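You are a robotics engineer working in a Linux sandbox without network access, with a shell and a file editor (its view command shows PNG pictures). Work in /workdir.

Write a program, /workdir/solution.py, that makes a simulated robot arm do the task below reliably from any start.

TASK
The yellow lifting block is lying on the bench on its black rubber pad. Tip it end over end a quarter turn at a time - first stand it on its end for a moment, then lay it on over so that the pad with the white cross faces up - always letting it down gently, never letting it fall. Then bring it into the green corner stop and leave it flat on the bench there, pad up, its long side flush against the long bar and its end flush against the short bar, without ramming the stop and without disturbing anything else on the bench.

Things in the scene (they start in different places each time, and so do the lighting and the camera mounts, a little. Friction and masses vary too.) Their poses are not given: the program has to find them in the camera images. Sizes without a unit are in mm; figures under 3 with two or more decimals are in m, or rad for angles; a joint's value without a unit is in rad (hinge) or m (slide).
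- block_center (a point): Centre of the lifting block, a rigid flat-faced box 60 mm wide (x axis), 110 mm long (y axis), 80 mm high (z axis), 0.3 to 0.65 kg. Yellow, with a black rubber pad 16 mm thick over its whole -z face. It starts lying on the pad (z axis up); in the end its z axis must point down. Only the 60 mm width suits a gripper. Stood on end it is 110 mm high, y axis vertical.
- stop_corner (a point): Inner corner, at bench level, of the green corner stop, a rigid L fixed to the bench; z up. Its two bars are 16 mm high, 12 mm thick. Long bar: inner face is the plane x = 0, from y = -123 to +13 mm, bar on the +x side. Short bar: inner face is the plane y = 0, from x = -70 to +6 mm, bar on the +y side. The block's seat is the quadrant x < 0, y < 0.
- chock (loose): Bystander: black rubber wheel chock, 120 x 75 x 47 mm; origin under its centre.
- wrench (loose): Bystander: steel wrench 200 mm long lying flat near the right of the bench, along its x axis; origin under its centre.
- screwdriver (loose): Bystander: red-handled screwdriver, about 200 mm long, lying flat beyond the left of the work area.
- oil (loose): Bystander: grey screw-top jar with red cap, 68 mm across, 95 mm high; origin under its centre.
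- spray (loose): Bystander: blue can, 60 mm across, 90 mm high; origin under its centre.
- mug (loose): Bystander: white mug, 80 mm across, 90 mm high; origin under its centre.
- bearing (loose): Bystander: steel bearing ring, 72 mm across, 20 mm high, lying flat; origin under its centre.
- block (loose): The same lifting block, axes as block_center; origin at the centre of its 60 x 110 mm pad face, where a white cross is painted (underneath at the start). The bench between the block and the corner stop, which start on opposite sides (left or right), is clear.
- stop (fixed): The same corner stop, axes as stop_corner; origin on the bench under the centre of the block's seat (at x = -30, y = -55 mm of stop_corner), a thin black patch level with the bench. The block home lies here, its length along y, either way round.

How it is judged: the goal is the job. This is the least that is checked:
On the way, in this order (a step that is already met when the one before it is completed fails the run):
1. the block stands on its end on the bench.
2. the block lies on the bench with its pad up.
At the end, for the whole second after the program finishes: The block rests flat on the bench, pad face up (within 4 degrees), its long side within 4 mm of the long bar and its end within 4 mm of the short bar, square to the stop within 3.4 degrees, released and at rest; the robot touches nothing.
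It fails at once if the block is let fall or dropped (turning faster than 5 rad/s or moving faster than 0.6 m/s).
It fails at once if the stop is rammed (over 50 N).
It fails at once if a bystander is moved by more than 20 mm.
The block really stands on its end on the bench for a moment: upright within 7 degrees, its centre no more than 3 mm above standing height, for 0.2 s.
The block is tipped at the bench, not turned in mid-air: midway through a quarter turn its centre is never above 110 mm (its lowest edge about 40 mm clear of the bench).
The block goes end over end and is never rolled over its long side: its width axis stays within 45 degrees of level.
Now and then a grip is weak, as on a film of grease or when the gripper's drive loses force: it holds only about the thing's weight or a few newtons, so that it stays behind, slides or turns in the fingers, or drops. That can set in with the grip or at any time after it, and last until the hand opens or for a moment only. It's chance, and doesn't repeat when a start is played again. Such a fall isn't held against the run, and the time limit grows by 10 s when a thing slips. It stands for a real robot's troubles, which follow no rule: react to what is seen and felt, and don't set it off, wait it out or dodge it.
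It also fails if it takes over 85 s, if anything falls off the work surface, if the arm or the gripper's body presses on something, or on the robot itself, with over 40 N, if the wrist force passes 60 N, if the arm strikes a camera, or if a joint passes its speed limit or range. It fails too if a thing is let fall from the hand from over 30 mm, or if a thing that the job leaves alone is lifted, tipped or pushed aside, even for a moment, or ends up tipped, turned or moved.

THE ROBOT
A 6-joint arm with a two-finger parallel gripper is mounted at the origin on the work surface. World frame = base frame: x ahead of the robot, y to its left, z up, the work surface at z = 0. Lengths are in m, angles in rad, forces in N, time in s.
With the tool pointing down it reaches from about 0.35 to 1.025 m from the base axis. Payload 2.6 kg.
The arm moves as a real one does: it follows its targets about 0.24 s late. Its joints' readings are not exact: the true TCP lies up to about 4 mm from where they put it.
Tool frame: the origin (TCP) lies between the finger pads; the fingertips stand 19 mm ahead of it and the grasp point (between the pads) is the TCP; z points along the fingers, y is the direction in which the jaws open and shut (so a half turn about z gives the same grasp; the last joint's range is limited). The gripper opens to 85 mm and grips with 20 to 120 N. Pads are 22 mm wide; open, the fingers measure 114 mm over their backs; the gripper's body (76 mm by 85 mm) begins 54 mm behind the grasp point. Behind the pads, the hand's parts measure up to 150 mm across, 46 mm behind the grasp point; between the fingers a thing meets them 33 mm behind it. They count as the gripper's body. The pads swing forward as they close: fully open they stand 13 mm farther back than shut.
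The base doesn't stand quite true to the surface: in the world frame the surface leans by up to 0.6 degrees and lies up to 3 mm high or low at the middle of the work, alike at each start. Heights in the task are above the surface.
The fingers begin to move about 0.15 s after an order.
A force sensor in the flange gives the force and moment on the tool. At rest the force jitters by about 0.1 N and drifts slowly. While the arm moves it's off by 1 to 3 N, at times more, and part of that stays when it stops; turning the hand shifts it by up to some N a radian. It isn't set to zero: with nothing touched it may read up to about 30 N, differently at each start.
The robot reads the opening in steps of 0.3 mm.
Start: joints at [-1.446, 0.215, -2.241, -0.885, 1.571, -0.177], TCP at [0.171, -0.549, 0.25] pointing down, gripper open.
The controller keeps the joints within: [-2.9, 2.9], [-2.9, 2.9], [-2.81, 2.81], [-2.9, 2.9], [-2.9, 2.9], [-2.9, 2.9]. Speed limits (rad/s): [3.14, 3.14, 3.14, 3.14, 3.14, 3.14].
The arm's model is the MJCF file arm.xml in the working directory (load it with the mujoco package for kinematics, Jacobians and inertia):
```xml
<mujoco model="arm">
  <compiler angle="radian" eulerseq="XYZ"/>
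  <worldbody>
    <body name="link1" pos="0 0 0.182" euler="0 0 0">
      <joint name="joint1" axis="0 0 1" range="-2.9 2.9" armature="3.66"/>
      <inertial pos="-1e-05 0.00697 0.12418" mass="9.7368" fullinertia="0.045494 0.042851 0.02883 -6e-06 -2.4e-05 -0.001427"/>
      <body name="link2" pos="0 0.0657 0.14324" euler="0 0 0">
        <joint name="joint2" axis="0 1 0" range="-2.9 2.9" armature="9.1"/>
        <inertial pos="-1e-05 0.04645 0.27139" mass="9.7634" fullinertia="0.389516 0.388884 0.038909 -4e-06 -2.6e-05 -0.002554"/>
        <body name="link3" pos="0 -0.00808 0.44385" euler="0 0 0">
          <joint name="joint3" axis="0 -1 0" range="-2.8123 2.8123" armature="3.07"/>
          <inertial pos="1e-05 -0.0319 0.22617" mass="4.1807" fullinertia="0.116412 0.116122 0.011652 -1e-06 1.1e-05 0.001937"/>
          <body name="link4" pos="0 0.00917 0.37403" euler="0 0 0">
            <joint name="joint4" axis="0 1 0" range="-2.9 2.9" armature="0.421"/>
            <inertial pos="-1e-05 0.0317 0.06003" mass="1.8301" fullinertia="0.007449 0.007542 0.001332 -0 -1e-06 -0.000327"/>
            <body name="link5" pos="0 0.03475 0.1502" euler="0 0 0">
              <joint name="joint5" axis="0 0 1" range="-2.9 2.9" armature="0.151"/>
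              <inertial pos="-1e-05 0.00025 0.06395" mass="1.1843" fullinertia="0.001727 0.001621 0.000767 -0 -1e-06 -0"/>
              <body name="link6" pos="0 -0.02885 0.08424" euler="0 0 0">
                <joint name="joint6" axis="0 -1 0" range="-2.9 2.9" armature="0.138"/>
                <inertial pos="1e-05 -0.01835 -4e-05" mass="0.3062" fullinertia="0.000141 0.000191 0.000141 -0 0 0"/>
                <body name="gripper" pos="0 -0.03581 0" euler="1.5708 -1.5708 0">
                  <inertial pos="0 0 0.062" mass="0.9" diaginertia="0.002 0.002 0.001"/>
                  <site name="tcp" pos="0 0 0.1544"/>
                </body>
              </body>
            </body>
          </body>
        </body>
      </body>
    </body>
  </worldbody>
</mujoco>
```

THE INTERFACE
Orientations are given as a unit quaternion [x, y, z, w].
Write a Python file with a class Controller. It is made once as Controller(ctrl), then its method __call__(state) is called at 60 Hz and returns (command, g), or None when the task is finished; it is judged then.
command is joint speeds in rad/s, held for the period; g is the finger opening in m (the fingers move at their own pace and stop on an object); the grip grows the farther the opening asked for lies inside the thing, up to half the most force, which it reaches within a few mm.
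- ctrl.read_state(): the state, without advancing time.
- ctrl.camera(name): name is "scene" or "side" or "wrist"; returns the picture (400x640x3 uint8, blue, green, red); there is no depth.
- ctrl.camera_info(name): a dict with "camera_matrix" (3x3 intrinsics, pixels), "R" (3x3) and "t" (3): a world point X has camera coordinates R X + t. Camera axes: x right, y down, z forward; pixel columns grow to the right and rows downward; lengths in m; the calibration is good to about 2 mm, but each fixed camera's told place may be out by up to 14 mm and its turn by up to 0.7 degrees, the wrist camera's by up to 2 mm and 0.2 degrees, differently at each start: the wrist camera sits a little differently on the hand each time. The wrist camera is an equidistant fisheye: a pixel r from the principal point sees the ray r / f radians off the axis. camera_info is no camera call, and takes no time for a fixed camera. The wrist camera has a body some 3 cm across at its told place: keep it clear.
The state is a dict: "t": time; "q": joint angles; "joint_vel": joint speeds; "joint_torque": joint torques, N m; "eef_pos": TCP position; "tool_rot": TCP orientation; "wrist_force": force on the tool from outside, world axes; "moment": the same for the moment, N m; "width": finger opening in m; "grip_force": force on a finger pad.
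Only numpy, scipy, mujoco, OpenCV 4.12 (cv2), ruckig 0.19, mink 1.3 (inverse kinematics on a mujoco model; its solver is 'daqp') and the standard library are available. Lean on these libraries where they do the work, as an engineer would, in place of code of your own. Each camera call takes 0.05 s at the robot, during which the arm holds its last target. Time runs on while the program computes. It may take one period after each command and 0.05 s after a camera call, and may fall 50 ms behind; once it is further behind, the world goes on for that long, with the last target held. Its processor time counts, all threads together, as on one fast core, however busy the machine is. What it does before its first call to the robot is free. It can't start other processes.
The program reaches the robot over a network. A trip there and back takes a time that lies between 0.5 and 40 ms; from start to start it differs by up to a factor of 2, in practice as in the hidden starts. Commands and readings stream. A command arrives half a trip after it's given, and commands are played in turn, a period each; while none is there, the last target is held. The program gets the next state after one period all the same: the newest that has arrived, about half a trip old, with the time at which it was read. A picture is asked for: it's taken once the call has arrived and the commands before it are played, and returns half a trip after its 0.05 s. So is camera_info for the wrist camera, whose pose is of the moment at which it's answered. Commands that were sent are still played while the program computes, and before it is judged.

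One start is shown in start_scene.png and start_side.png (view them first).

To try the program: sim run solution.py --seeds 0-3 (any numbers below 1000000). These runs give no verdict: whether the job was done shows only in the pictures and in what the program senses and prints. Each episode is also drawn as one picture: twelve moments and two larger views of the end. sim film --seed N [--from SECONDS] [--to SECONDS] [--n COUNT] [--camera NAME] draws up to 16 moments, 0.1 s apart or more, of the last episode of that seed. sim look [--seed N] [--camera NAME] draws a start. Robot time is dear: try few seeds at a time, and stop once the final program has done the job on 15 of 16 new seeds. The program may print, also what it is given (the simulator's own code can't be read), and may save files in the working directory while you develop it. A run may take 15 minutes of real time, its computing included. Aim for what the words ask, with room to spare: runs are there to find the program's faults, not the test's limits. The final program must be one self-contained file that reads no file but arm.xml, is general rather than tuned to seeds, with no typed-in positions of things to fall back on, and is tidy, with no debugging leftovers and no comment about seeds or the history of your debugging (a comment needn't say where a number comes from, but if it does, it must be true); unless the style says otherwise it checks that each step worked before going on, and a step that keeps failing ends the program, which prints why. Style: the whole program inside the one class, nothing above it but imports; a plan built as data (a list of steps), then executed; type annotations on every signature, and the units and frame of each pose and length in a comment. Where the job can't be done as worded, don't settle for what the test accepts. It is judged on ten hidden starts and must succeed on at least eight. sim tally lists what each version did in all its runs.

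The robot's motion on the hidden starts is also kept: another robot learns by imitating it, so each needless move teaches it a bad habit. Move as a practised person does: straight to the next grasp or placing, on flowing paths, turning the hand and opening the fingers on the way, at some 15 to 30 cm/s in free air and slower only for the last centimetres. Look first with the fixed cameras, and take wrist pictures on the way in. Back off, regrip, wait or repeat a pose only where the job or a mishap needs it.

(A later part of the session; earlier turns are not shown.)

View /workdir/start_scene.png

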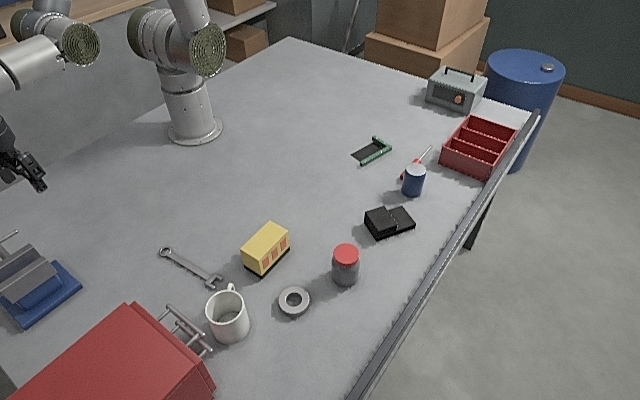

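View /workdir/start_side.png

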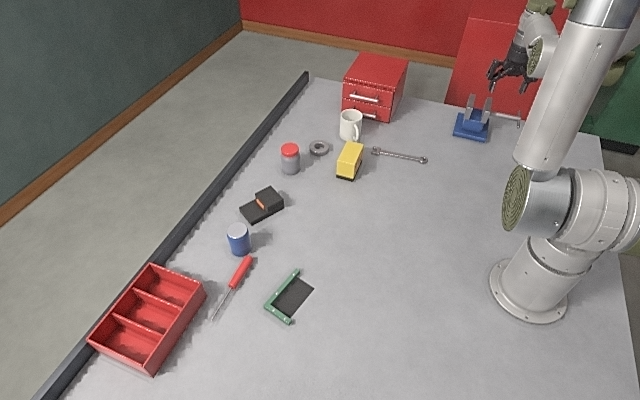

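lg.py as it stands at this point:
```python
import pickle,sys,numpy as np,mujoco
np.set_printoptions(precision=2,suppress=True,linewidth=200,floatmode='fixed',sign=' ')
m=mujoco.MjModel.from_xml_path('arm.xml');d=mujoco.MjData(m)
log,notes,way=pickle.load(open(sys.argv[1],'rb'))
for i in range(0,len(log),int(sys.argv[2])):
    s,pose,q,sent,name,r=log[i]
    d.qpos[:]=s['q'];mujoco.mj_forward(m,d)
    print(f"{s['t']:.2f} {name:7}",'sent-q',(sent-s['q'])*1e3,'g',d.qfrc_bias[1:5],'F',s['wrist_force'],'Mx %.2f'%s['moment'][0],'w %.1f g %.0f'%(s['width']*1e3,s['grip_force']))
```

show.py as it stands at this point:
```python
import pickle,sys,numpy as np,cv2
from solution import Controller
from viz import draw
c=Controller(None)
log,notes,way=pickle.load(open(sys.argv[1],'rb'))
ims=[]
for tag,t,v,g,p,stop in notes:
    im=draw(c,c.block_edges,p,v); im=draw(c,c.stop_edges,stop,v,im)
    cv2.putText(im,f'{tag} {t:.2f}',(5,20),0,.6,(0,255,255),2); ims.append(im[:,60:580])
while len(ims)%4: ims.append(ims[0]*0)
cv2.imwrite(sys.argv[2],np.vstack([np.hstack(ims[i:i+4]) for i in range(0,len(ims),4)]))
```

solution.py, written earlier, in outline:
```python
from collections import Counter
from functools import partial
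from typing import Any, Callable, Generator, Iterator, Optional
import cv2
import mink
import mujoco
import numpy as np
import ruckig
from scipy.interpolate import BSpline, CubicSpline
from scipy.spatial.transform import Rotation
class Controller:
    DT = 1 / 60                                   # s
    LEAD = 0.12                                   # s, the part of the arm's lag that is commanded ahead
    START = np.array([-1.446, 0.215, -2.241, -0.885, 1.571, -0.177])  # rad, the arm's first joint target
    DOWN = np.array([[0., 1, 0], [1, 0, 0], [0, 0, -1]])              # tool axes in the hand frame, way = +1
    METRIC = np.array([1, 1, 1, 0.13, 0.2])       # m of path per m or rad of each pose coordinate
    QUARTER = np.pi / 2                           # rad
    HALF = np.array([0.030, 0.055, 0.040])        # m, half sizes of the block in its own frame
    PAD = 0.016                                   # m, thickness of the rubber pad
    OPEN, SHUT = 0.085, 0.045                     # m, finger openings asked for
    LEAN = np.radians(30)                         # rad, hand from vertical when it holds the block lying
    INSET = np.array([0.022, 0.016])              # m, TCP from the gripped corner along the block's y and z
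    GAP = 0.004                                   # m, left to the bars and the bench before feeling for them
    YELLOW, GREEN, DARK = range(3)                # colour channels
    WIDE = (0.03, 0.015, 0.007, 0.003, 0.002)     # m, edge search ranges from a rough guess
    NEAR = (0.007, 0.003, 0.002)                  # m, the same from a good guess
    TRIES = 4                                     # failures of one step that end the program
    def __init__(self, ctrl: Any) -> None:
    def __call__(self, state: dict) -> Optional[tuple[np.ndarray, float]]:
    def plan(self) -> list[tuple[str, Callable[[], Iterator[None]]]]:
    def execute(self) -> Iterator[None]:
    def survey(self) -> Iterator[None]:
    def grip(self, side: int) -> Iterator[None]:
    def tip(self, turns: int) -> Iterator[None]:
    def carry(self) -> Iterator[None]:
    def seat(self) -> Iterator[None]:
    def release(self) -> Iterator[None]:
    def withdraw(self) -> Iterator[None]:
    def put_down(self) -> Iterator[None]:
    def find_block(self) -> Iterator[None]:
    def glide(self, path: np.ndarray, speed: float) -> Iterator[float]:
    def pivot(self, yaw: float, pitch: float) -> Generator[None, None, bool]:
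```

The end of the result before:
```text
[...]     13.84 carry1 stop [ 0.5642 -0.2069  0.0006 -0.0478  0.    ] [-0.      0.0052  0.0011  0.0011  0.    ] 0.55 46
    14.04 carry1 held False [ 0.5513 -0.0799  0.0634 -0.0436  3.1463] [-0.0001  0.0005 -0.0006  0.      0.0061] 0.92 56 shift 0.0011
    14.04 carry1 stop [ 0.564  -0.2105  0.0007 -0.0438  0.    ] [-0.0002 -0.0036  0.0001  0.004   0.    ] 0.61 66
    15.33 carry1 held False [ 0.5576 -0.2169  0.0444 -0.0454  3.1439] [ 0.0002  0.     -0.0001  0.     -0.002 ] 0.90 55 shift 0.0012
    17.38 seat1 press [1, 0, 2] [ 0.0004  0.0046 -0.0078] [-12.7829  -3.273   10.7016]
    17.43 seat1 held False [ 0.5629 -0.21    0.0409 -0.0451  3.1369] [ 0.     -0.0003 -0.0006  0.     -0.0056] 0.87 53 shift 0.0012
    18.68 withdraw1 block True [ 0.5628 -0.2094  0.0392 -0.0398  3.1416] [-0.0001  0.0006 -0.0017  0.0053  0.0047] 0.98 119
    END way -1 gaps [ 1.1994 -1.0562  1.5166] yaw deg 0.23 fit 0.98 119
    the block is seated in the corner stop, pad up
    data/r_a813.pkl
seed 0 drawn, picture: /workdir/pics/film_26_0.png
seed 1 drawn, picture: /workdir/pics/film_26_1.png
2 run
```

```bash
cd /workdir; cat > lg.py <<'E'
import pickle,sys,numpy as np
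from solution import Controller
c=Controller(None)
np.set_printoptions(precision=1,suppress=True,linewidth=200,formatter={'float':lambda x:'%6.1f'%x})
log,notes,c.way=pickle.load(open(sys.argv[1],'rb'))
a,b,k=float(sys.argv[2]),float(sys.argv[3]),int(sys.argv[4])
for s,pose,load,sent,name,r,shift in [l for l in log if a<l[0]['t']<b][::k]:
    h=c.hand(c.tcp(s['q'])); U=[1e3,1e3,1e3,57.3,57.3]
    print(f"{s['t']:.2f} {name:7}",h*U,'err',(pose-h)*U,'L',load,'M %.2f'%s['moment'][0],'w %.1f g %.0f sh %.1f'%(s['width']*1e3,s['grip_force'],shift[2]*1e3))
E
python lg.py data/r_a5dc.pkl 3.5 14.3 7; python lg.py data/r_a813.pkl 15.2 17.8 4; python show.py data/r_a5dc.pkl pics/m.png
```

View /workdir/pics/m.png

```text
3.51 grip1   [ 562.9 -310.3   68.3  -15.6   29.9] err [  -0.0    2.4   -3.7   -0.1    0.1] L [   0.0    0.6   -0.7] M -0.80 w 85.0 g 0 sh 0.3
3.62 grip1   [ 563.0 -308.9   64.7  -15.7   29.9] err [  -0.1    1.0   -0.3   -0.1    0.1] L [  -0.2    0.2   -0.7] M -0.82 w 85.0 g 0 sh 0.3
3.74 grip1   [ 563.4 -309.0   65.0  -15.7   29.9] err [  -0.5    1.2   -0.6   -0.0    0.1] L [  -0.2   -0.1   -0.2] M -0.82 w 70.5 g 0 sh 0.3
3.91 tip1    [ 563.0 -309.4   64.9  -15.8   29.9] err [  -0.1    1.6   -0.6    0.0    0.1] L [  -2.0   -1.2    1.8] M -1.33 w 59.2 g 66 sh 0.2
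4.03 tip1    [ 563.0 -309.2   64.9  -15.7   29.9] err [   0.2    1.9    0.4    0.1   -0.4] L [  -1.0   -1.9    1.6] M -1.09 w 59.2 g 66 sh 0.4
4.14 tip1    [ 563.3 -308.3   64.9  -15.8   29.7] err [   0.9    2.9    3.2    0.5   -2.0] L [  -2.1   -4.1    2.4] M -0.88 w 59.2 g 66 sh 0.5
4.26 tip1    [ 564.2 -307.0   66.3  -15.6   28.0] err [   2.0    5.7    7.3    0.9   -3.8] L [  -3.2   -6.7    8.3] M -0.32 w 59.2 g 67 sh 1.1
4.38 tip1    [ 566.3 -303.2   71.5  -15.0   24.6] err [   2.8    8.1    9.8    1.2   -5.5] L [  -3.6   -5.5    7.9] M -0.31 w 59.2 g 67 sh 1.9
4.49 tip1    [ 569.3 -296.6   78.8  -14.1   19.8] err [   3.0    9.6   10.3    1.3   -6.4] L [  -0.9   -4.9    5.0] M -0.81 w 59.2 g 66 sh 2.5
4.61 tip1    [ 572.6 -288.1   86.6  -13.0   14.1] err [   2.8    9.9    9.4    1.2   -6.6] L [   0.3   -4.8    2.6] M -1.10 w 59.2 g 66 sh 2.8
4.72 tip1    [ 575.7 -278.8   93.4  -12.0    8.4] err [   2.6   10.2    8.2    1.2   -6.6] L [   0.2   -4.9    2.5] M -0.99 w 59.2 g 66 sh 3.0
4.84 tip1    [ 578.6 -269.1   99.3  -10.9    2.6] err [   2.2   10.5    6.9    1.1   -6.6] L [   0.1   -4.5    2.1] M -0.85 w 59.2 g 66 sh 3.3
4.96 tip1    [ 580.6 -257.4  104.6   -9.8   -3.1] err [   2.6    9.4    4.8    1.0   -6.7] L [  -0.6   -1.5   -5.2] M -0.21 w 59.2 g 65 sh 3.0
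5.08 tip1    [ 583.6 -247.1  109.3   -8.8   -8.9] err [   1.5   10.0    1.8    1.0   -6.7] L [  -0.2   -2.8   -5.2] M -0.10 w 59.2 g 65 sh 2.5
5.19 tip1    [ 585.6 -235.9  110.9   -7.7  -14.7] err [   1.1    9.9    0.8    1.0   -6.8] L [  -0.9   -3.2   -5.2] M 0.17 w 59.2 g 65 sh 2.0
5.31 tip1    [ 587.6 -225.0  112.1   -6.7  -20.5] err [   0.3   10.3   -1.0    0.9   -6.7] L [  -1.7   -2.0   -1.0] M 0.48 w 59.2 g 66 sh 1.7
5.42 tip1    [ 589.3 -214.0  112.4   -5.6  -26.4] err [  -0.6   10.4   -2.4    0.9   -6.7] L [  -4.1   -0.0    4.4] M 0.62 w 59.2 g 67 sh 2.0
5.54 tip1    [ 590.5 -202.9  111.6   -4.6  -32.3] err [  -1.4   10.3   -3.6    0.9   -6.6] L [  -3.8    0.2    6.6] M 0.59 w 59.2 g 67 sh 2.5
5.66 tip1    [ 591.1 -191.7  109.7   -3.6  -38.0] err [  -2.0    9.9   -4.6    0.9   -6.7] L [  -1.7    0.0    5.8] M 0.48 w 59.2 g 67 sh 3.1
5.78 tip1    [ 590.2 -180.6  106.6   -2.6  -43.8] err [  -1.5    8.9   -5.5    0.9   -6.6] L [   4.0   -2.5    4.8] M 0.12 w 59.2 g 66 sh 3.6
5.89 tip1    [ 589.6 -170.2  102.6   -1.6  -49.5] err [  -1.5    6.6   -5.5    0.7   -5.7] L [   3.0   -1.1    6.8] M 0.13 w 59.2 g 67 sh 4.1
6.01 tip1    [ 588.9 -161.6   98.2   -0.7  -54.4] err [  -1.3    3.2   -3.8    0.4   -4.0] L [   2.9    1.3    8.6] M -0.12 w 59.2 g 67 sh 4.9
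6.12 tip1    [ 588.2 -156.0   94.9   -0.1  -57.7] err [  -0.9   -0.1   -1.4    0.0   -2.1] L [   3.3    1.1    8.8] M -0.25 w 59.2 g 67 sh 5.7
6.24 tip1    [ 587.8 -153.3   93.1    0.2  -59.3] err [  -0.6   -2.3    0.8   -0.2   -0.8] L [   4.0   -0.1    7.5] M -0.12 w 59.2 g 67 sh 6.5
6.41 release1 [ 587.4 -153.1   92.9    0.2  -59.7] err [  -0.2   -2.4    1.6   -0.2   -0.4] L [   3.5   -1.5    3.9] M 0.73 w 59.2 g 66 sh 6.9
6.53 release1 [ 587.0 -153.4   92.8    0.1  -59.8] err [   0.2   -2.2    1.6   -0.1   -0.3] L [   1.6   -2.4    0.5] M 1.13 w 59.2 g 66 sh 6.9
6.64 grip2   [ 586.9 -154.1   94.2    0.1  -60.1] err [   0.3   -1.4    0.3   -0.1   -0.0] L [  -0.1   -3.5    2.6] M 0.63 w 72.1 g 0 sh 0.0
6.76 grip2   [ 587.1 -154.1   94.0    0.1  -60.1] err [   0.1   -1.6    0.7   -0.1    0.3] L [  -0.1   -0.8    0.7] M 0.70 w 84.7 g 0 sh 0.0
6.88 grip2   [ 586.9 -155.0   93.8    0.1  -60.0] err [   0.3   -1.4    2.1   -0.1    2.0] L [  -0.3    0.2   -0.2] M 0.73 w 85.0 g 0 sh 0.0
6.99 grip2   [ 588.3 -156.1   94.4    0.0  -58.2] err [  -1.0   -1.7    3.8   -0.0    3.9] L [   0.2    0.1   -0.2] M 0.70 w 85.0 g 0 sh 0.0
7.11 grip2   [ 588.4 -157.6   96.7    0.1  -54.6] err [  -1.0   -2.4    4.7   -0.0    6.0] L [  -0.2    0.5   -0.1] M 0.67 w 85.0 g 0 sh 0.0
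7.22 grip2   [ 588.5 -159.9   99.8    0.1  -49.2] err [  -1.1   -3.1    5.3   -0.0    8.1] L [   0.1    0.1   -0.3] M 0.60 w 85.0 g 0 sh 0.0
7.34 grip2   [ 588.7 -162.9  103.5    0.1  -41.9] err [  -1.1   -3.8    5.2   -0.0    9.9] L [   0.4   -0.2   -0.1] M 0.49 w 85.0 g 0 sh 0.0
7.46 grip2   [ 588.9 -166.9  107.8    0.1  -32.9] err [  -1.3   -3.6    3.7   -0.0   10.9] L [  -0.2    0.4    0.1] M 0.33 w 85.0 g 0 sh 0.0
7.58 grip2   [ 589.0 -171.4  111.6    0.1  -23.2] err [  -1.3   -3.1    1.7   -0.0   11.1] L [   0.6   -0.1   -0.0] M 0.13 w 85.0 g 0 sh 0.0
7.69 grip2   [ 585.6 -174.2  111.3    0.1  -13.2] err [   2.2   -4.1    2.4   -0.0   11.1] L [  -0.4    0.1   -0.1] M -0.01 w 85.0 g 0 sh 0.0
7.81 grip2   [ 585.7 -178.3  112.3    0.2   -3.3] err [   2.2   -3.9    0.9   -0.0   11.1] L [   0.4   -0.1    0.2] M -0.22 w 85.0 g 0 sh 0.0
7.92 grip2   [ 585.5 -182.0  111.4    0.2    6.7] err [   2.6   -4.1   -0.0   -0.1   11.1] L [  -0.1    0.3    0.3] M -0.43 w 85.0 g 0 sh 0.0
8.04 grip2   [ 585.3 -185.7  109.5    0.3   16.7] err [   2.8   -4.3   -1.0   -0.1   11.1] L [  -0.0    0.0   -0.2] M -0.58 w 85.0 g 0 sh 0.0
8.21 grip2   [ 585.8 -191.7  107.8    0.4   30.6] err [   2.4   -2.2   -3.2   -0.2    6.7] L [  -0.7    0.1    0.1] M -0.82 w 85.0 g 0 sh -3.2
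8.32 grip2   [ 586.7 -196.4  106.6    0.2   38.5] err [   1.5   -1.4   -7.4    0.3    7.0] L [  -0.2   -1.0    0.1] M -0.96 w 85.0 g 0 sh -3.2
8.44 grip2   [ 586.3 -199.0  102.0    0.5   45.4] err [   1.9   -1.6   -8.6    0.3    6.4] L [  -0.3    0.0   -0.1] M -1.04 w 85.0 g 0 sh -3.2
8.56 grip2   [ 586.5 -201.5   95.8    0.8   51.2] err [   1.7   -0.9   -5.6   -0.0    5.2] L [   0.2    0.2   -0.3] M -1.11 w 85.0 g 0 sh -3.2
8.68 grip2   [ 586.3 -203.2   91.3    0.9   55.6] err [   1.9   -0.2   -3.0   -0.1    3.4] L [   0.0   -0.3   -0.5] M -1.18 w 85.0 g 0 sh -3.2
8.79 grip2   [ 586.5 -204.3   88.9    0.9   58.4] err [   1.8    0.5   -1.2   -0.2    1.5] L [   0.5    0.3   -0.1] M -1.19 w 85.0 g 0 sh -3.2
8.91 grip2   [ 586.6 -204.4   88.0    0.9   59.5] err [   1.7    0.5   -0.3   -0.1    0.5] L [  -0.3    0.3    0.1] M -1.19 w 85.0 g 0 sh -3.2
9.03 grip2   [ 587.3 -204.0   88.2    0.9   59.8] err [   0.9    0.2   -0.5   -0.1    0.2] L [  -0.3    0.2    0.4] M -1.18 w 70.5 g 0 sh -3.2
9.19 tip2    [ 587.6 -204.8   88.2    0.8   59.8] err [   0.7    1.0   -0.6   -0.1    0.2] L [  -2.9   -1.3    4.0] M -0.77 w 59.2 g 66 sh 0.1
9.31 tip2    [ 587.6 -204.8   88.2    0.8   59.9] err [   0.7    1.8    0.3   -0.1   -0.4] L [  -4.6   -2.1    6.4] M -0.41 w 59.2 g 66 sh 0.6
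9.43 tip2    [ 587.9 -204.8   88.1    0.7   59.7] err [   0.4    4.7    2.8    0.1   -2.1] L [  -8.6   -0.1   15.4] M 2.10 w 59.2 g 67 sh 1.4
9.54 tip2    [ 587.9 -203.9   88.6    0.3   58.3] err [   0.1   -0.9   -0.5    0.2    1.2] L [  -5.0   -3.0    8.7] M -0.05 w 59.2 g 67 sh 1.9
9.66 tip2    [ 587.8 -202.1   88.9    0.3   58.3] err [   0.2   -2.7   -0.7    0.2    1.2] L [   2.1    0.7   -0.6] M -1.05 w 59.2 g 66 sh 1.9
9.83 tip2    [ 587.8 -203.2   88.5    0.8   58.9] err [   0.3   -1.6   -0.4   -0.3    0.6] L [   0.0    0.1   -4.4] M -2.02 w 59.2 g 66 sh -0.1
9.95 tip2    [ 587.7 -203.7   88.2    0.7   59.3] err [   0.3   -0.5    0.0   -0.2   -0.1] L [  -1.2    0.6   -2.4] M -1.61 w 59.2 g 66 sh -0.4
10.07 tip2    [ 587.9 -203.9   88.1    0.7   59.2] err [   0.1    2.2    1.6   -0.2   -1.7] L [  -3.6    1.6    0.9] M -0.42 w 59.2 g 66 sh -0.6
10.18 tip2    [ 588.5 -204.0   88.0    0.1   58.0] err [  -0.5    7.7    5.3    0.4   -3.8] L [  -4.4    1.6    6.6] M 0.50 w 59.2 g 67 sh 0.2
10.30 tip2    [ 588.5 -199.8   90.9    0.1   54.9] err [  -0.5   11.9    7.4    0.5   -5.6] L [  -2.1    1.0    3.2] M 0.03 w 59.2 g 66 sh 0.5
10.42 tip2    [ 588.5 -191.9   96.0    0.1   50.2] err [  -0.7   14.2    6.8    0.5   -6.6] L [  -0.8    1.1   -0.0] M -0.73 w 59.2 g 66 sh 0.6
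10.53 tip2    [ 588.6 -181.9  101.0    0.3   44.5] err [  -0.8   15.1    4.9    0.3   -6.8] L [  -0.1   -0.5   -0.7] M -1.08 w 59.2 g 66 sh 0.5
10.65 tip2    [ 588.6 -171.3  105.0    0.3   38.7] err [  -1.0   15.6    3.0    0.3   -6.7] L [  -1.7   -1.9    3.5] M -0.54 w 59.2 g 67 sh 0.6
10.77 tip2    [ 588.7 -160.4  107.8    0.4   32.8] err [  -1.2   16.0    1.5    0.3   -6.7] L [  -6.1   -1.8    9.9] M 0.22 w 59.2 g 67 sh 1.3
10.88 tip2    [ 588.7 -149.3  109.6    0.4   26.9] err [  -1.4   16.2    0.4    0.3   -6.7] L [  -8.7   -1.2   14.4] M 0.57 w 59.2 g 68 sh 2.5
11.00 tip2    [ 588.7 -137.8  110.4    0.5   21.1] err [  -1.5   15.9   -0.6    0.3   -6.6] L [  -6.0   -0.7    8.8] M -0.33 w 59.2 g 67 sh 3.8
11.12 tip2    [ 588.8 -125.7  111.7    0.6   15.2] err [  -1.7   14.9   -3.6    0.1   -6.7] L [  -0.9   -0.9   -5.4] M -0.79 w 59.2 g 66 sh 3.5
11.23 tip2    [ 589.4 -114.9  111.0    0.7    9.4] err [  -2.6   14.7   -7.1    0.1   -6.7] L [  -0.6   -0.1   -5.1] M -0.63 w 59.2 g 66 sh 3.0
11.35 tip2    [ 589.4 -103.7  106.8    0.7    3.6] err [  -2.7   13.8   -8.0    0.1   -6.7] L [  -0.6   -0.6   -4.9] M -0.36 w 59.2 g 66 sh 2.6
11.47 tip2    [ 589.6  -93.1  101.9    0.7   -2.2] err [  -3.0   13.0   -9.2    0.1   -6.7] L [  -3.4    0.9    0.7] M 0.05 w 59.2 g 66 sh 2.3
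11.58 tip2    [ 590.2  -83.1   96.7    0.8   -8.1] err [  -3.8   12.1  -10.5    0.1   -6.7] L [  -6.9    4.2   10.1] M 0.25 w 59.2 g 67 sh 3.0
11.70 tip2    [ 590.6  -73.7   90.6    0.8  -14.0] err [  -4.4   10.9  -10.9    0.1   -6.5] L [  -7.3    5.1   13.6] M 0.08 w 59.2 g 68 sh 4.2
11.82 tip2    [ 590.0  -64.9   83.9    1.0  -19.7] err [  -3.9    8.3   -9.8   -0.1   -5.6] L [   1.6    3.0    9.7] M -0.48 w 59.2 g 67 sh 5.3
11.93 tip2    [ 589.8  -58.0   77.7    1.1  -24.4] err [  -3.8    5.3   -7.3   -0.1   -4.0] L [   6.5    1.4    6.7] M -0.57 w 59.2 g 67 sh 6.0
12.05 tip2    [ 589.5  -53.8   73.2    1.1  -27.7] err [  -3.5    2.7   -4.4   -0.2   -2.2] L [   5.7    1.1    4.9] M -0.55 w 59.2 g 67 sh 6.5
12.17 tip2    [ 589.1  -51.9   70.9    1.1  -29.3] err [  -3.1    1.1   -2.1   -0.2   -0.9] L [   5.5    1.0    4.5] M -0.45 w 59.2 g 67 sh 7.0
12.33 tip2    [ 588.7  -51.7   70.6    1.0  -29.7] err [  -2.7    1.1   -1.7   -0.0   -0.6] L [   3.8    1.5    2.9] M 0.07 w 59.2 g 66 sh 0.3
12.45 tip2    [ 588.2  -51.8   70.2    0.9  -30.1] err [  -2.3    2.3   -2.5    0.1   -1.1] L [   2.7    1.3    1.6] M 0.27 w 59.2 g 66 sh 0.5
12.57 tip2    [ 586.9  -51.0   68.5    0.9  -31.1] err [  -0.9    2.7   -2.4    0.1   -1.2] L [   3.5    0.6    1.4] M -0.02 w 59.2 g 66 sh 0.6
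12.68 tip2    [ 586.2  -50.0   67.7    0.9  -32.4] err [  -0.3    2.2   -2.0    0.0   -0.3] L [   0.9   -1.2   10.7] M -0.61 w 59.2 g 68 sh 1.1
12.80 tip2    [ 586.3  -49.3   67.8    1.0  -32.9] err [  -0.3    1.6   -1.3   -0.1    0.3] L [  -2.7   -0.5   17.8] M -0.97 w 59.2 g 68 sh 2.6
12.92 tip2    [ 586.2  -49.3   67.8    1.0  -33.0] err [  -0.3    1.5    0.2   -0.0    0.3] L [  -2.3   -1.0   16.2] M -0.88 w 59.2 g 68 sh 4.2
13.03 tip2    [ 586.2  -49.3   67.8    1.0  -33.0] err [  -0.3    1.5    1.8   -0.0    0.3] L [  -2.1   -0.9   16.1] M -0.86 w 59.2 g 68 sh 5.7
13.15 tip2    [ 586.2  -49.2   67.9    0.9  -32.9] err [  -0.3    1.4    3.1    0.0    0.2] L [   0.9   -2.7    7.6] M -0.43 w 59.2 g 67 sh 6.8
13.32 tip2    [ 585.3  -48.2   67.8    0.9  -32.7] err [   0.7    0.4    3.6    0.0   -0.0] L [   0.8   -1.8   -3.2] M 1.01 w 59.2 g 66 sh 7.0
13.43 tip2    [ 586.2  -48.0   69.7    0.9  -32.7] err [  -0.2    0.3    0.4    0.0   -0.0] L [  -0.2   -0.5   -4.3] M 0.94 w 59.2 g 66 sh 7.0
13.55 tip2    [ 585.7  -47.9   69.0    0.9  -32.6] err [   0.3    0.1   -0.3    0.0   -0.1] L [  -0.8   -0.1   -5.6] M 1.06 w 59.2 g 66 sh 7.0
13.67 tip2    [ 585.9  -47.9   69.5    0.9  -32.6] err [  -0.0    0.1   -2.1    0.0   -0.1] L [  -0.2   -0.5   -5.3] M 1.06 w 59.2 g 66 sh 7.0
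13.78 tip2    [ 586.7  -48.0   69.8    0.9  -32.7] err [  -0.8    0.2   -3.9    0.0   -0.0] L [   0.5   -0.4   -4.2] M 0.96 w 59.2 g 66 sh 7.0
13.90 carry1  [ 585.9  -48.0   67.8    1.0  -32.7] err [  -0.0    0.2   -2.1   -0.0    0.0] L [  -3.5    1.4    3.1] M 0.73 w 59.2 g 67 sh 0.0
14.02 put_down1 [ 586.0  -47.9   67.7    1.0  -32.8] err [  -0.0   -0.1   -0.0   -0.0    0.0] L [  -9.2    3.3   14.2] M 0.19 w 59.2 g 68 sh 0.0
14.13 put_down1 [ 586.0  -47.9   67.8    1.0  -32.9] err [  -0.0   -0.1   -0.1   -0.0    0.1] L [  -8.4    3.1   13.5] M 0.21 w 59.2 g 68 sh 0.0
14.25 put_down1 [ 586.0  -47.9   67.8    1.0  -32.9] err [  -0.1   -0.1   -0.1   -0.0    0.1] L [  -8.4    3.2   13.5] M 0.23 w 59.2 g 68 sh 0.0
15.21 carry1  [ 553.5 -248.5   69.8   -2.6   30.4] err [   3.7    0.7   -0.8    0.1   -0.4] L [  -0.8    1.9   -7.0] M -1.02 w 59.2 g 69 sh 1.2
15.28 seat1   [ 554.8 -250.4   68.4   -2.6   30.2] err [   2.4    2.7    0.3    0.1   -0.1] L [  -0.2    0.3   -5.5] M -1.17 w 59.2 g 69 sh 1.2
15.40 seat1   [ 556.2 -249.5   68.2   -2.5   30.1] err [   1.0    1.8    0.6   -0.0   -0.0] L [   0.0    0.9   -4.7] M -1.01 w 59.2 g 69 sh 1.2
15.47 seat1   [ 556.9 -249.7   68.7   -2.5   30.0] err [   0.4    2.4    0.1   -0.0    0.1] L [   0.2    0.1   -4.1] M -1.02 w 59.2 g 69 sh 1.2
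15.53 seat1   [ 557.1 -249.3   68.6   -2.5   30.0] err [   0.2    2.7    0.1   -0.0    0.1] L [  -0.0    0.4   -4.5] M -1.02 w 59.2 g 69 sh 1.2
15.60 seat1   [ 557.4 -248.8   68.6   -2.5   30.0] err [  -0.1    3.0    0.1   -0.0    0.1] L [  -0.5    0.2   -5.0] M -1.01 w 59.2 g 69 sh 1.2
15.67 seat1   [ 558.1 -248.5   69.1   -2.5   29.9] err [  -0.8    3.5   -0.3   -0.0    0.2] L [  -0.1    0.1   -4.6] M -1.03 w 59.2 g 69 sh 1.2
15.73 seat1   [ 557.8 -247.3   68.7   -2.5   29.9] err [  -0.4    3.1    0.1   -0.1    0.1] L [   0.1    0.3   -4.6] M -1.02 w 59.2 g 69 sh 1.2
15.80 seat1   [ 557.1 -245.8   67.9   -2.4   30.0] err [   0.3    2.4    0.8   -0.1    0.1] L [  -0.2    0.6   -5.2] M -1.01 w 59.2 g 69 sh 1.2
15.87 seat1   [ 556.9 -244.7   67.7   -2.4   30.0] err [   0.5    2.1    1.1   -0.1    0.1] L [  -0.3    0.3   -4.7] M -1.01 w 59.2 g 69 sh 1.2
15.93 seat1   [ 557.0 -243.8   67.6   -2.5   30.0] err [   0.5    2.0    1.2   -0.1    0.0] L [  -0.2    0.5   -4.5] M -1.01 w 59.2 g 69 sh 1.2
16.00 seat1   [ 557.0 -243.0   67.4   -2.5   30.0] err [   0.5    2.0    1.3   -0.0    0.0] L [  -0.5   -1.2   -3.9] M -1.33 w 59.2 g 69 sh 1.2
16.07 seat1   [ 556.9 -242.9   67.6   -2.5   30.0] err [   0.7    2.6    1.2   -0.0    0.1] L [  -1.1   -2.6   -3.3] M -1.45 w 59.2 g 69 sh 1.2
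16.13 seat1   [ 557.0 -242.8   67.6   -2.5   29.9] err [   1.2    2.6    1.2    0.0    0.2] L [  -1.4   -4.8   -2.3] M -1.78 w 59.2 g 69 sh 1.2
16.20 seat1   [ 557.0 -242.7   67.8   -2.5   29.9] err [   1.9    2.2    1.0    0.0    0.2] L [  -2.1   -6.3   -2.2] M -2.11 w 59.2 g 70 sh 1.2
16.27 seat1   [ 557.0 -242.7   67.8   -2.5   29.8] err [   2.6    1.7    0.9    0.0    0.3] L [  -3.2   -7.4   -1.4] M -2.17 w 59.2 g 70 sh 1.2
16.33 seat1   [ 557.0 -242.7   67.8   -2.5   29.8] err [   3.4    1.1    1.0    0.0    0.3] L [  -3.4   -7.8   -1.0] M -2.16 w 59.2 g 70 sh 1.2
16.40 seat1   [ 557.1 -242.7   67.8   -2.5   29.8] err [   4.1    0.6    0.9    0.0    0.3] L [  -3.7   -8.0   -1.3] M -2.20 w 59.2 g 70 sh 1.2
16.47 seat1   [ 557.6 -242.6   67.8   -2.5   29.8] err [   4.4   -0.0    1.0   -0.0    0.3] L [  -3.6   -5.8   -3.7] M -2.18 w 59.2 g 70 sh 1.2
16.53 seat1   [ 558.8 -242.7   68.4   -2.5   29.8] err [   3.9   -0.3    0.3   -0.0    0.3] L [  -2.6   -3.1   -5.7] M -1.84 w 59.2 g 69 sh 1.2
16.60 seat1   [ 560.3 -242.9   69.3   -2.5   29.8] err [   3.2   -0.4   -0.5    0.0    0.2] L [  -3.1   -1.7   -5.1] M -1.40 w 59.2 g 69 sh 1.2
16.67 seat1   [ 560.5 -243.1   69.3   -2.5   29.9] err [   3.2   -0.3   -0.9    0.0    0.2] L [  -8.4    0.4   -1.1] M -0.59 w 59.2 g 70 sh 1.2
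16.73 seat1   [ 560.7 -243.1   69.1   -2.5   29.9] err [   2.6   -0.2   -1.5    0.0    0.2] L [ -12.9    1.4    1.8] M -0.27 w 59.2 g 70 sh 1.2
16.80 seat1   [ 560.6 -243.1   68.6   -2.6   29.9] err [   2.0   -0.1   -1.7    0.0    0.2] L [ -12.4    0.5    1.5] M -0.51 w 59.2 g 70 sh 1.2
16.87 seat1   [ 560.7 -243.1   68.1   -2.6   29.9] err [   1.4    0.0   -2.1    0.0    0.1] L [ -10.9   -0.4    1.2] M -0.73 w 59.2 g 70 sh 1.2
16.93 seat1   [ 560.6 -243.1   67.7   -2.6   30.0] err [   0.7    0.0   -2.4    0.1    0.1] L [  -9.7   -1.2    1.2] M -0.86 w 59.2 g 70 sh 1.2
17.00 seat1   [ 560.6 -243.1   67.2   -2.6   30.0] err [   0.1   -0.0   -2.8    0.0    0.1] L [  -9.7   -1.5    1.4] M -0.85 w 59.2 g 70 sh 1.2
17.07 seat1   [ 560.7 -243.1   66.7   -2.5   29.9] err [  -0.6   -0.1   -3.1    0.0    0.1] L [ -10.9   -0.7    1.6] M -0.64 w 59.2 g 70 sh 1.2
17.13 seat1   [ 560.6 -243.1   66.2   -2.6   29.9] err [  -1.2   -0.1   -3.3    0.0    0.2] L [ -10.7   -0.6    1.5] M -0.76 w 59.2 g 70 sh 1.2
17.20 seat1   [ 560.6 -243.0   65.7   -2.6   29.9] err [  -1.8   -0.1   -3.7    0.0    0.2] L [  -9.8   -1.6    1.9] M -0.84 w 59.2 g 70 sh 1.2
17.27 seat1   [ 560.5 -243.2   65.5   -2.6   29.9] err [  -2.4   -0.0   -4.3    0.1    0.2] L [ -10.9   -2.4    5.1] M -0.39 w 59.2 g 70 sh 1.2
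17.33 seat1   [ 560.4 -243.2   65.3   -2.6   29.8] err [  -3.0   -0.1   -4.9    0.1    0.3] L [ -12.6   -3.2    8.7] M 0.01 w 59.2 g 71 sh 1.2
17.45 release2 [ 560.2 -243.5   64.9   -2.6   29.8] err [  -2.3    0.3   -3.9    0.1    0.3] L [ -13.4   -2.8   13.9] M 1.22 w 59.2 g 71 sh 1.2
17.52 release2 [ 560.2 -243.5   64.9   -2.6   29.8] err [  -2.3    0.4   -3.9    0.1    0.3] L [ -13.4   -1.6   19.0] M 1.61 w 59.2 g 72 sh 1.2
17.58 release2 [ 560.2 -243.5   64.9   -2.6   29.8] err [  -2.3    0.3   -3.9    0.1    0.3] L [ -13.5   -1.4   19.7] M 1.73 w 59.2 g 72 sh 1.2
17.65 release2 [ 561.0 -241.4   64.0   -2.6   30.1] err [  -3.2   -1.8   -3.0    0.0   -0.0] L [  -0.3    0.5    1.1] M -0.38 w 67.3 g 0 sh 1.2
17.72 withdraw1 [ 561.1 -242.3   64.5   -2.6   30.0] err [  -3.3   -0.9   -3.4    0.0    0.0] L [  -0.1    1.3   -0.0] M -0.44 w 76.6 g 0 sh 0.0
17.78 withdraw1 [ 560.8 -242.2   64.2   -2.5   30.1] err [  -2.9   -1.2   -2.2    0.0    0.0] L [  -0.0    0.4    0.8] M -0.42 w 84.4 g 0 sh 0.0
```

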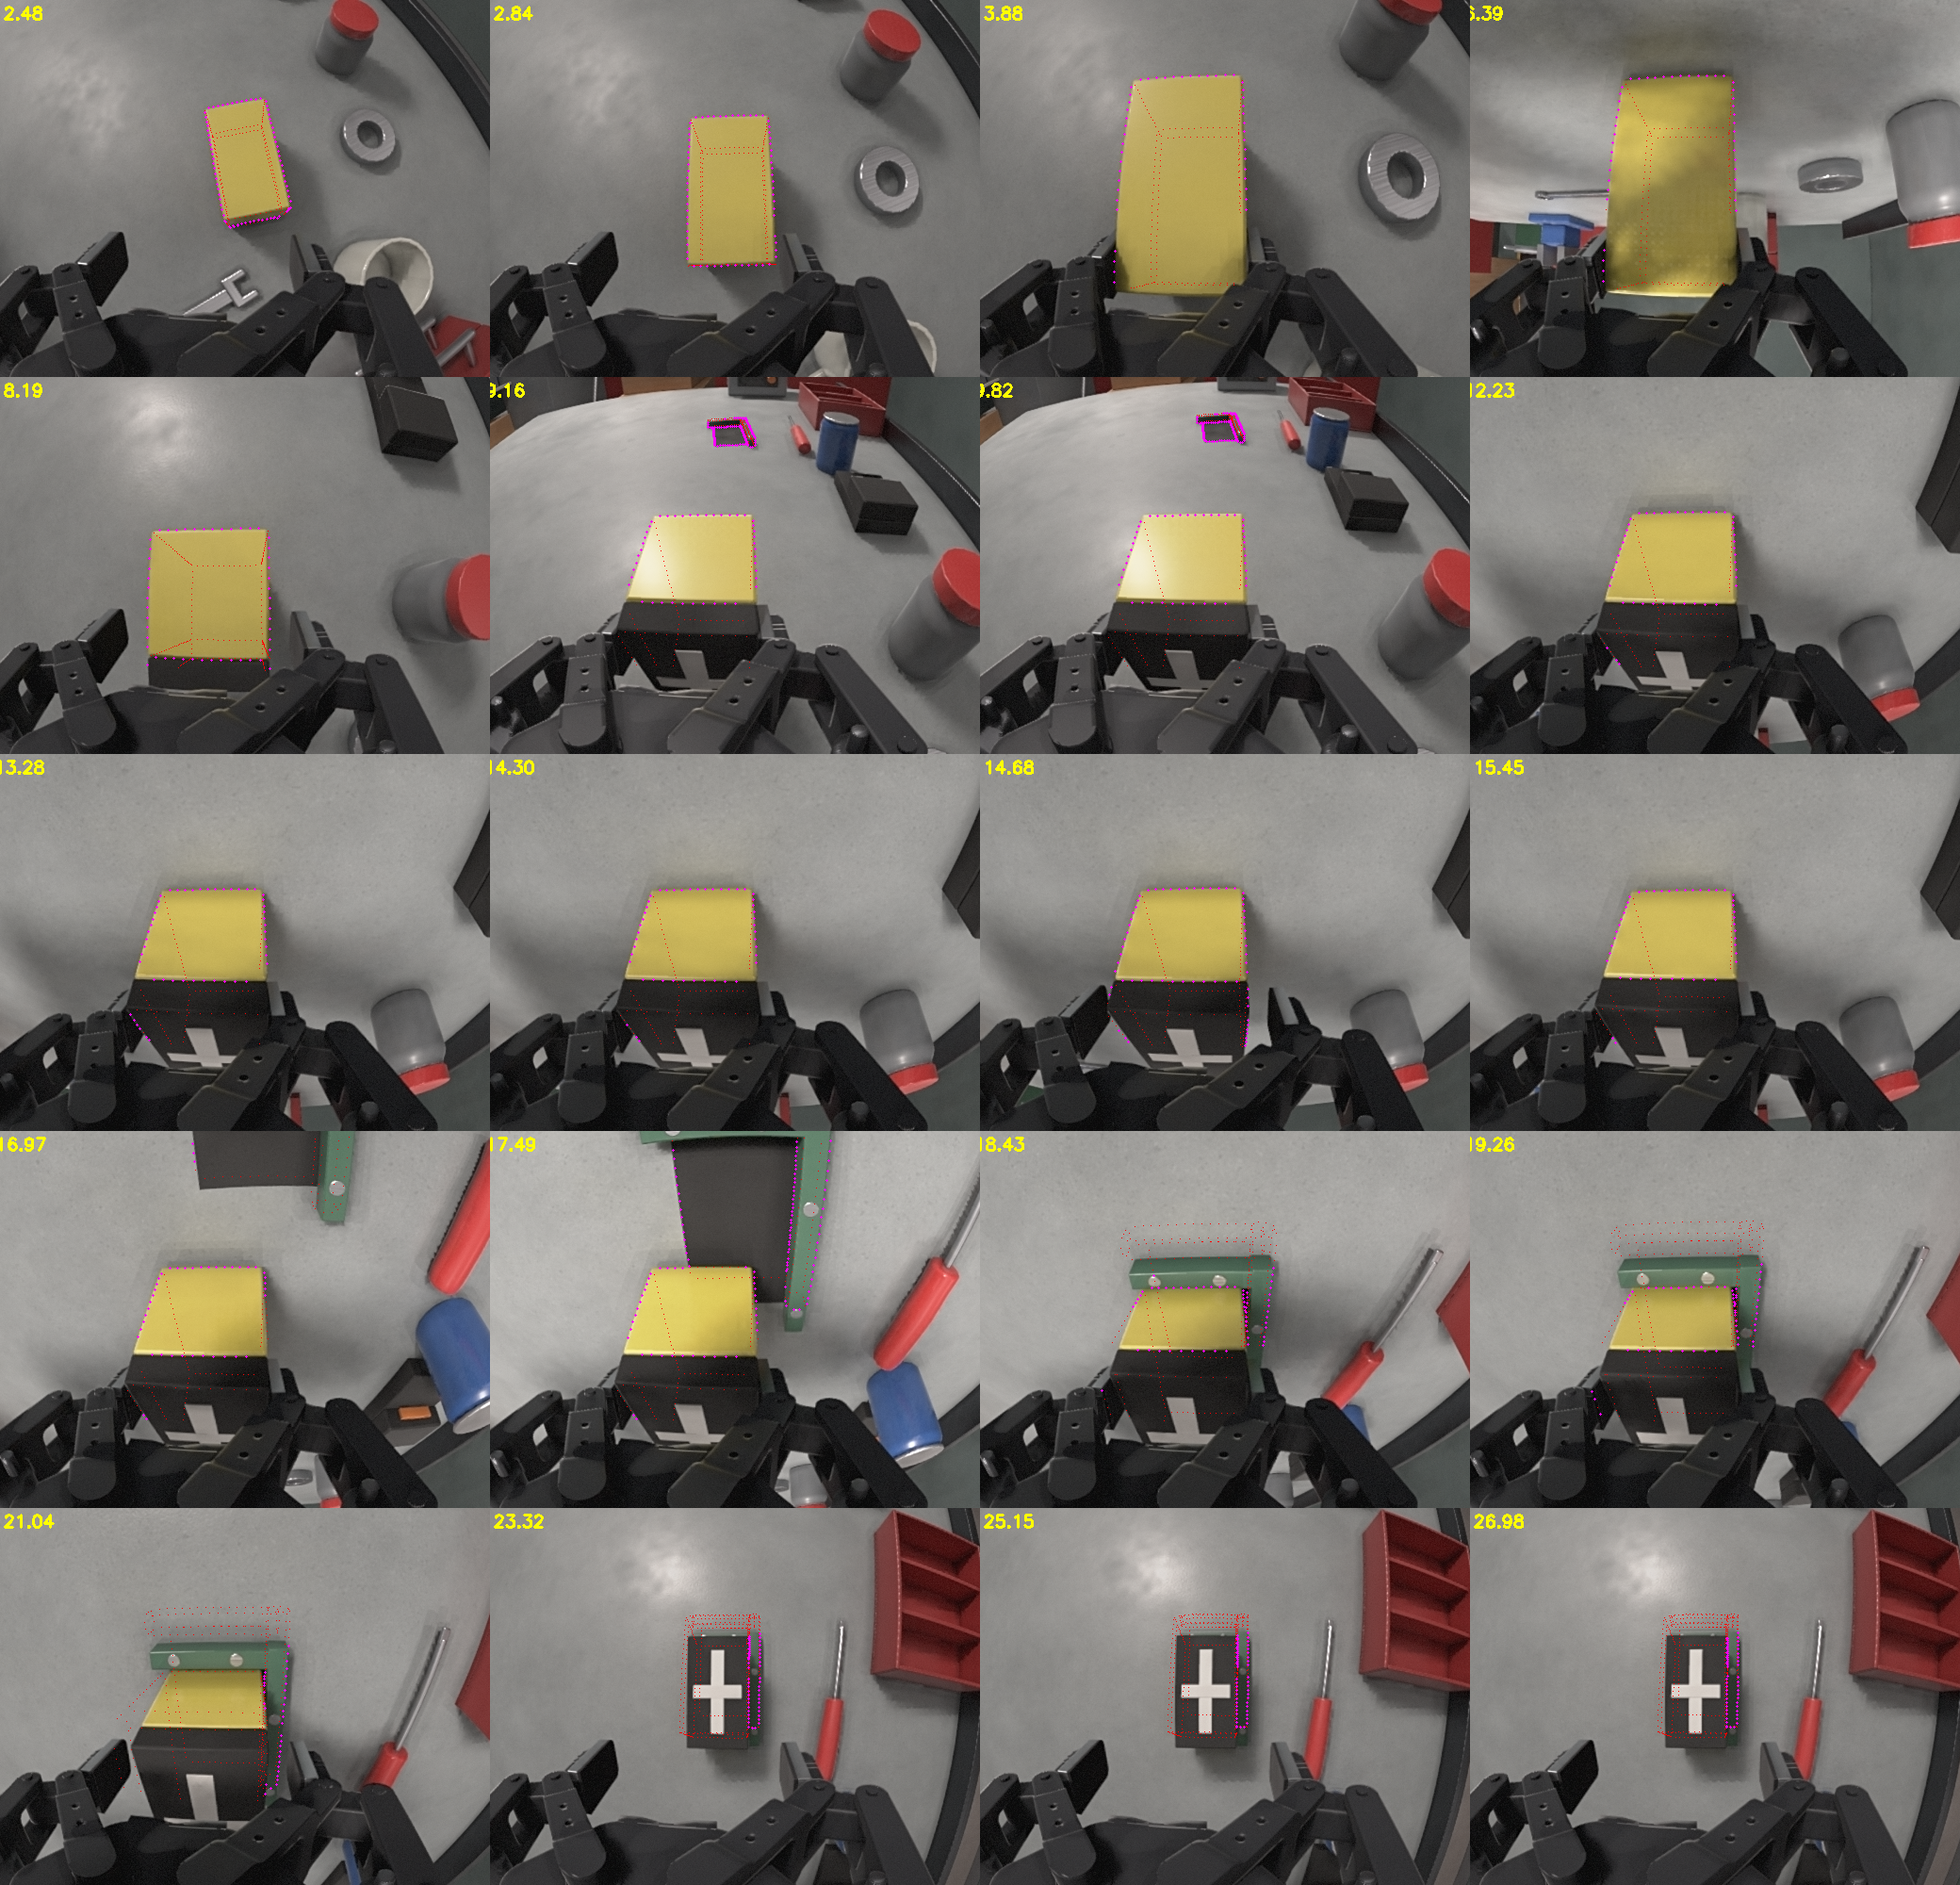

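```bash
cd /workdir; cat > idn.py <<'E'
import pickle,sys,numpy as np,cv2,mujoco
from scipy.optimize import minimize
from scipy.signal import lfilter
log,notes,way=pickle.load(open(sys.argv[1],'rb')); log=log[1:-1]
t=np.array([l[0]['t'] for l in log]); q=np.array([l[0]['q'] for l in log]); u=np.array([l[3] for l in log]); tau=np.array([l[0]['joint_torque'] for l in log])
v=np.array([l[0]['joint_vel'] for l in log])
m=mujoco.MjModel.from_xml_path('arm.xml');d=mujoco.MjData(m);G=[]
for x in q: d.qpos[:]=x; mujoco.mj_forward(m,d); G.append(d.qfrc_bias.copy())
T=np.arange(t[0],t[-1],.002)
U=np.array([np.interp(T,np.c_[t-1/60,t-1e-4].ravel(),np.c_[np.r_[u[0,j],u[:-1,j]],u[:,j]].ravel()) for j in range(6)]).T
def model(p):
    x=U-U[0]
    for ta in p[1:]:
        a=np.exp(-.002/abs(ta)); x=lfilter([1-a],[1,-a],x,axis=0)
    return np.array([np.interp(t-p[0],T,x[:,j]) for j in range(6)]).T+U[0]
r=minimize(lambda p:((model(p)-q)[60:]**2).sum()*1e3,[.1,.12,.02],method='Nelder-Mead'); print(r.x)
e=model(r.x)-q; print(e[60:].std(0))
im=np.full((1200,1800,3),255,np.uint8)
for j in range(6):
    y0=100+200*j; cv2.line(im,(0,y0),(1800,y0),(180,)*3); x=t/t[-1]*1800
    for s,col in ((e[:,j]*1e4,(0,0,255)),(np.clip(v[:,j]*400,-90,90),(255,0,0)),((tau-G)[:,j]/[12,25,12,4,2,2][j]*50,(0,160,0))):
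        cv2.polylines(im,[np.c_[x,y0-s].astype(np.int32)],False,col)
cv2.imwrite('pics/m.png',im)
E
python idn.py data/r_a813.pkl
```

View /workdir/pics/m.png

```text
[0.07575711 0.13295934 0.04647586]
[0.00276978 0.00418548 0.003084   0.00287609 0.00318115 0.00229512]
```

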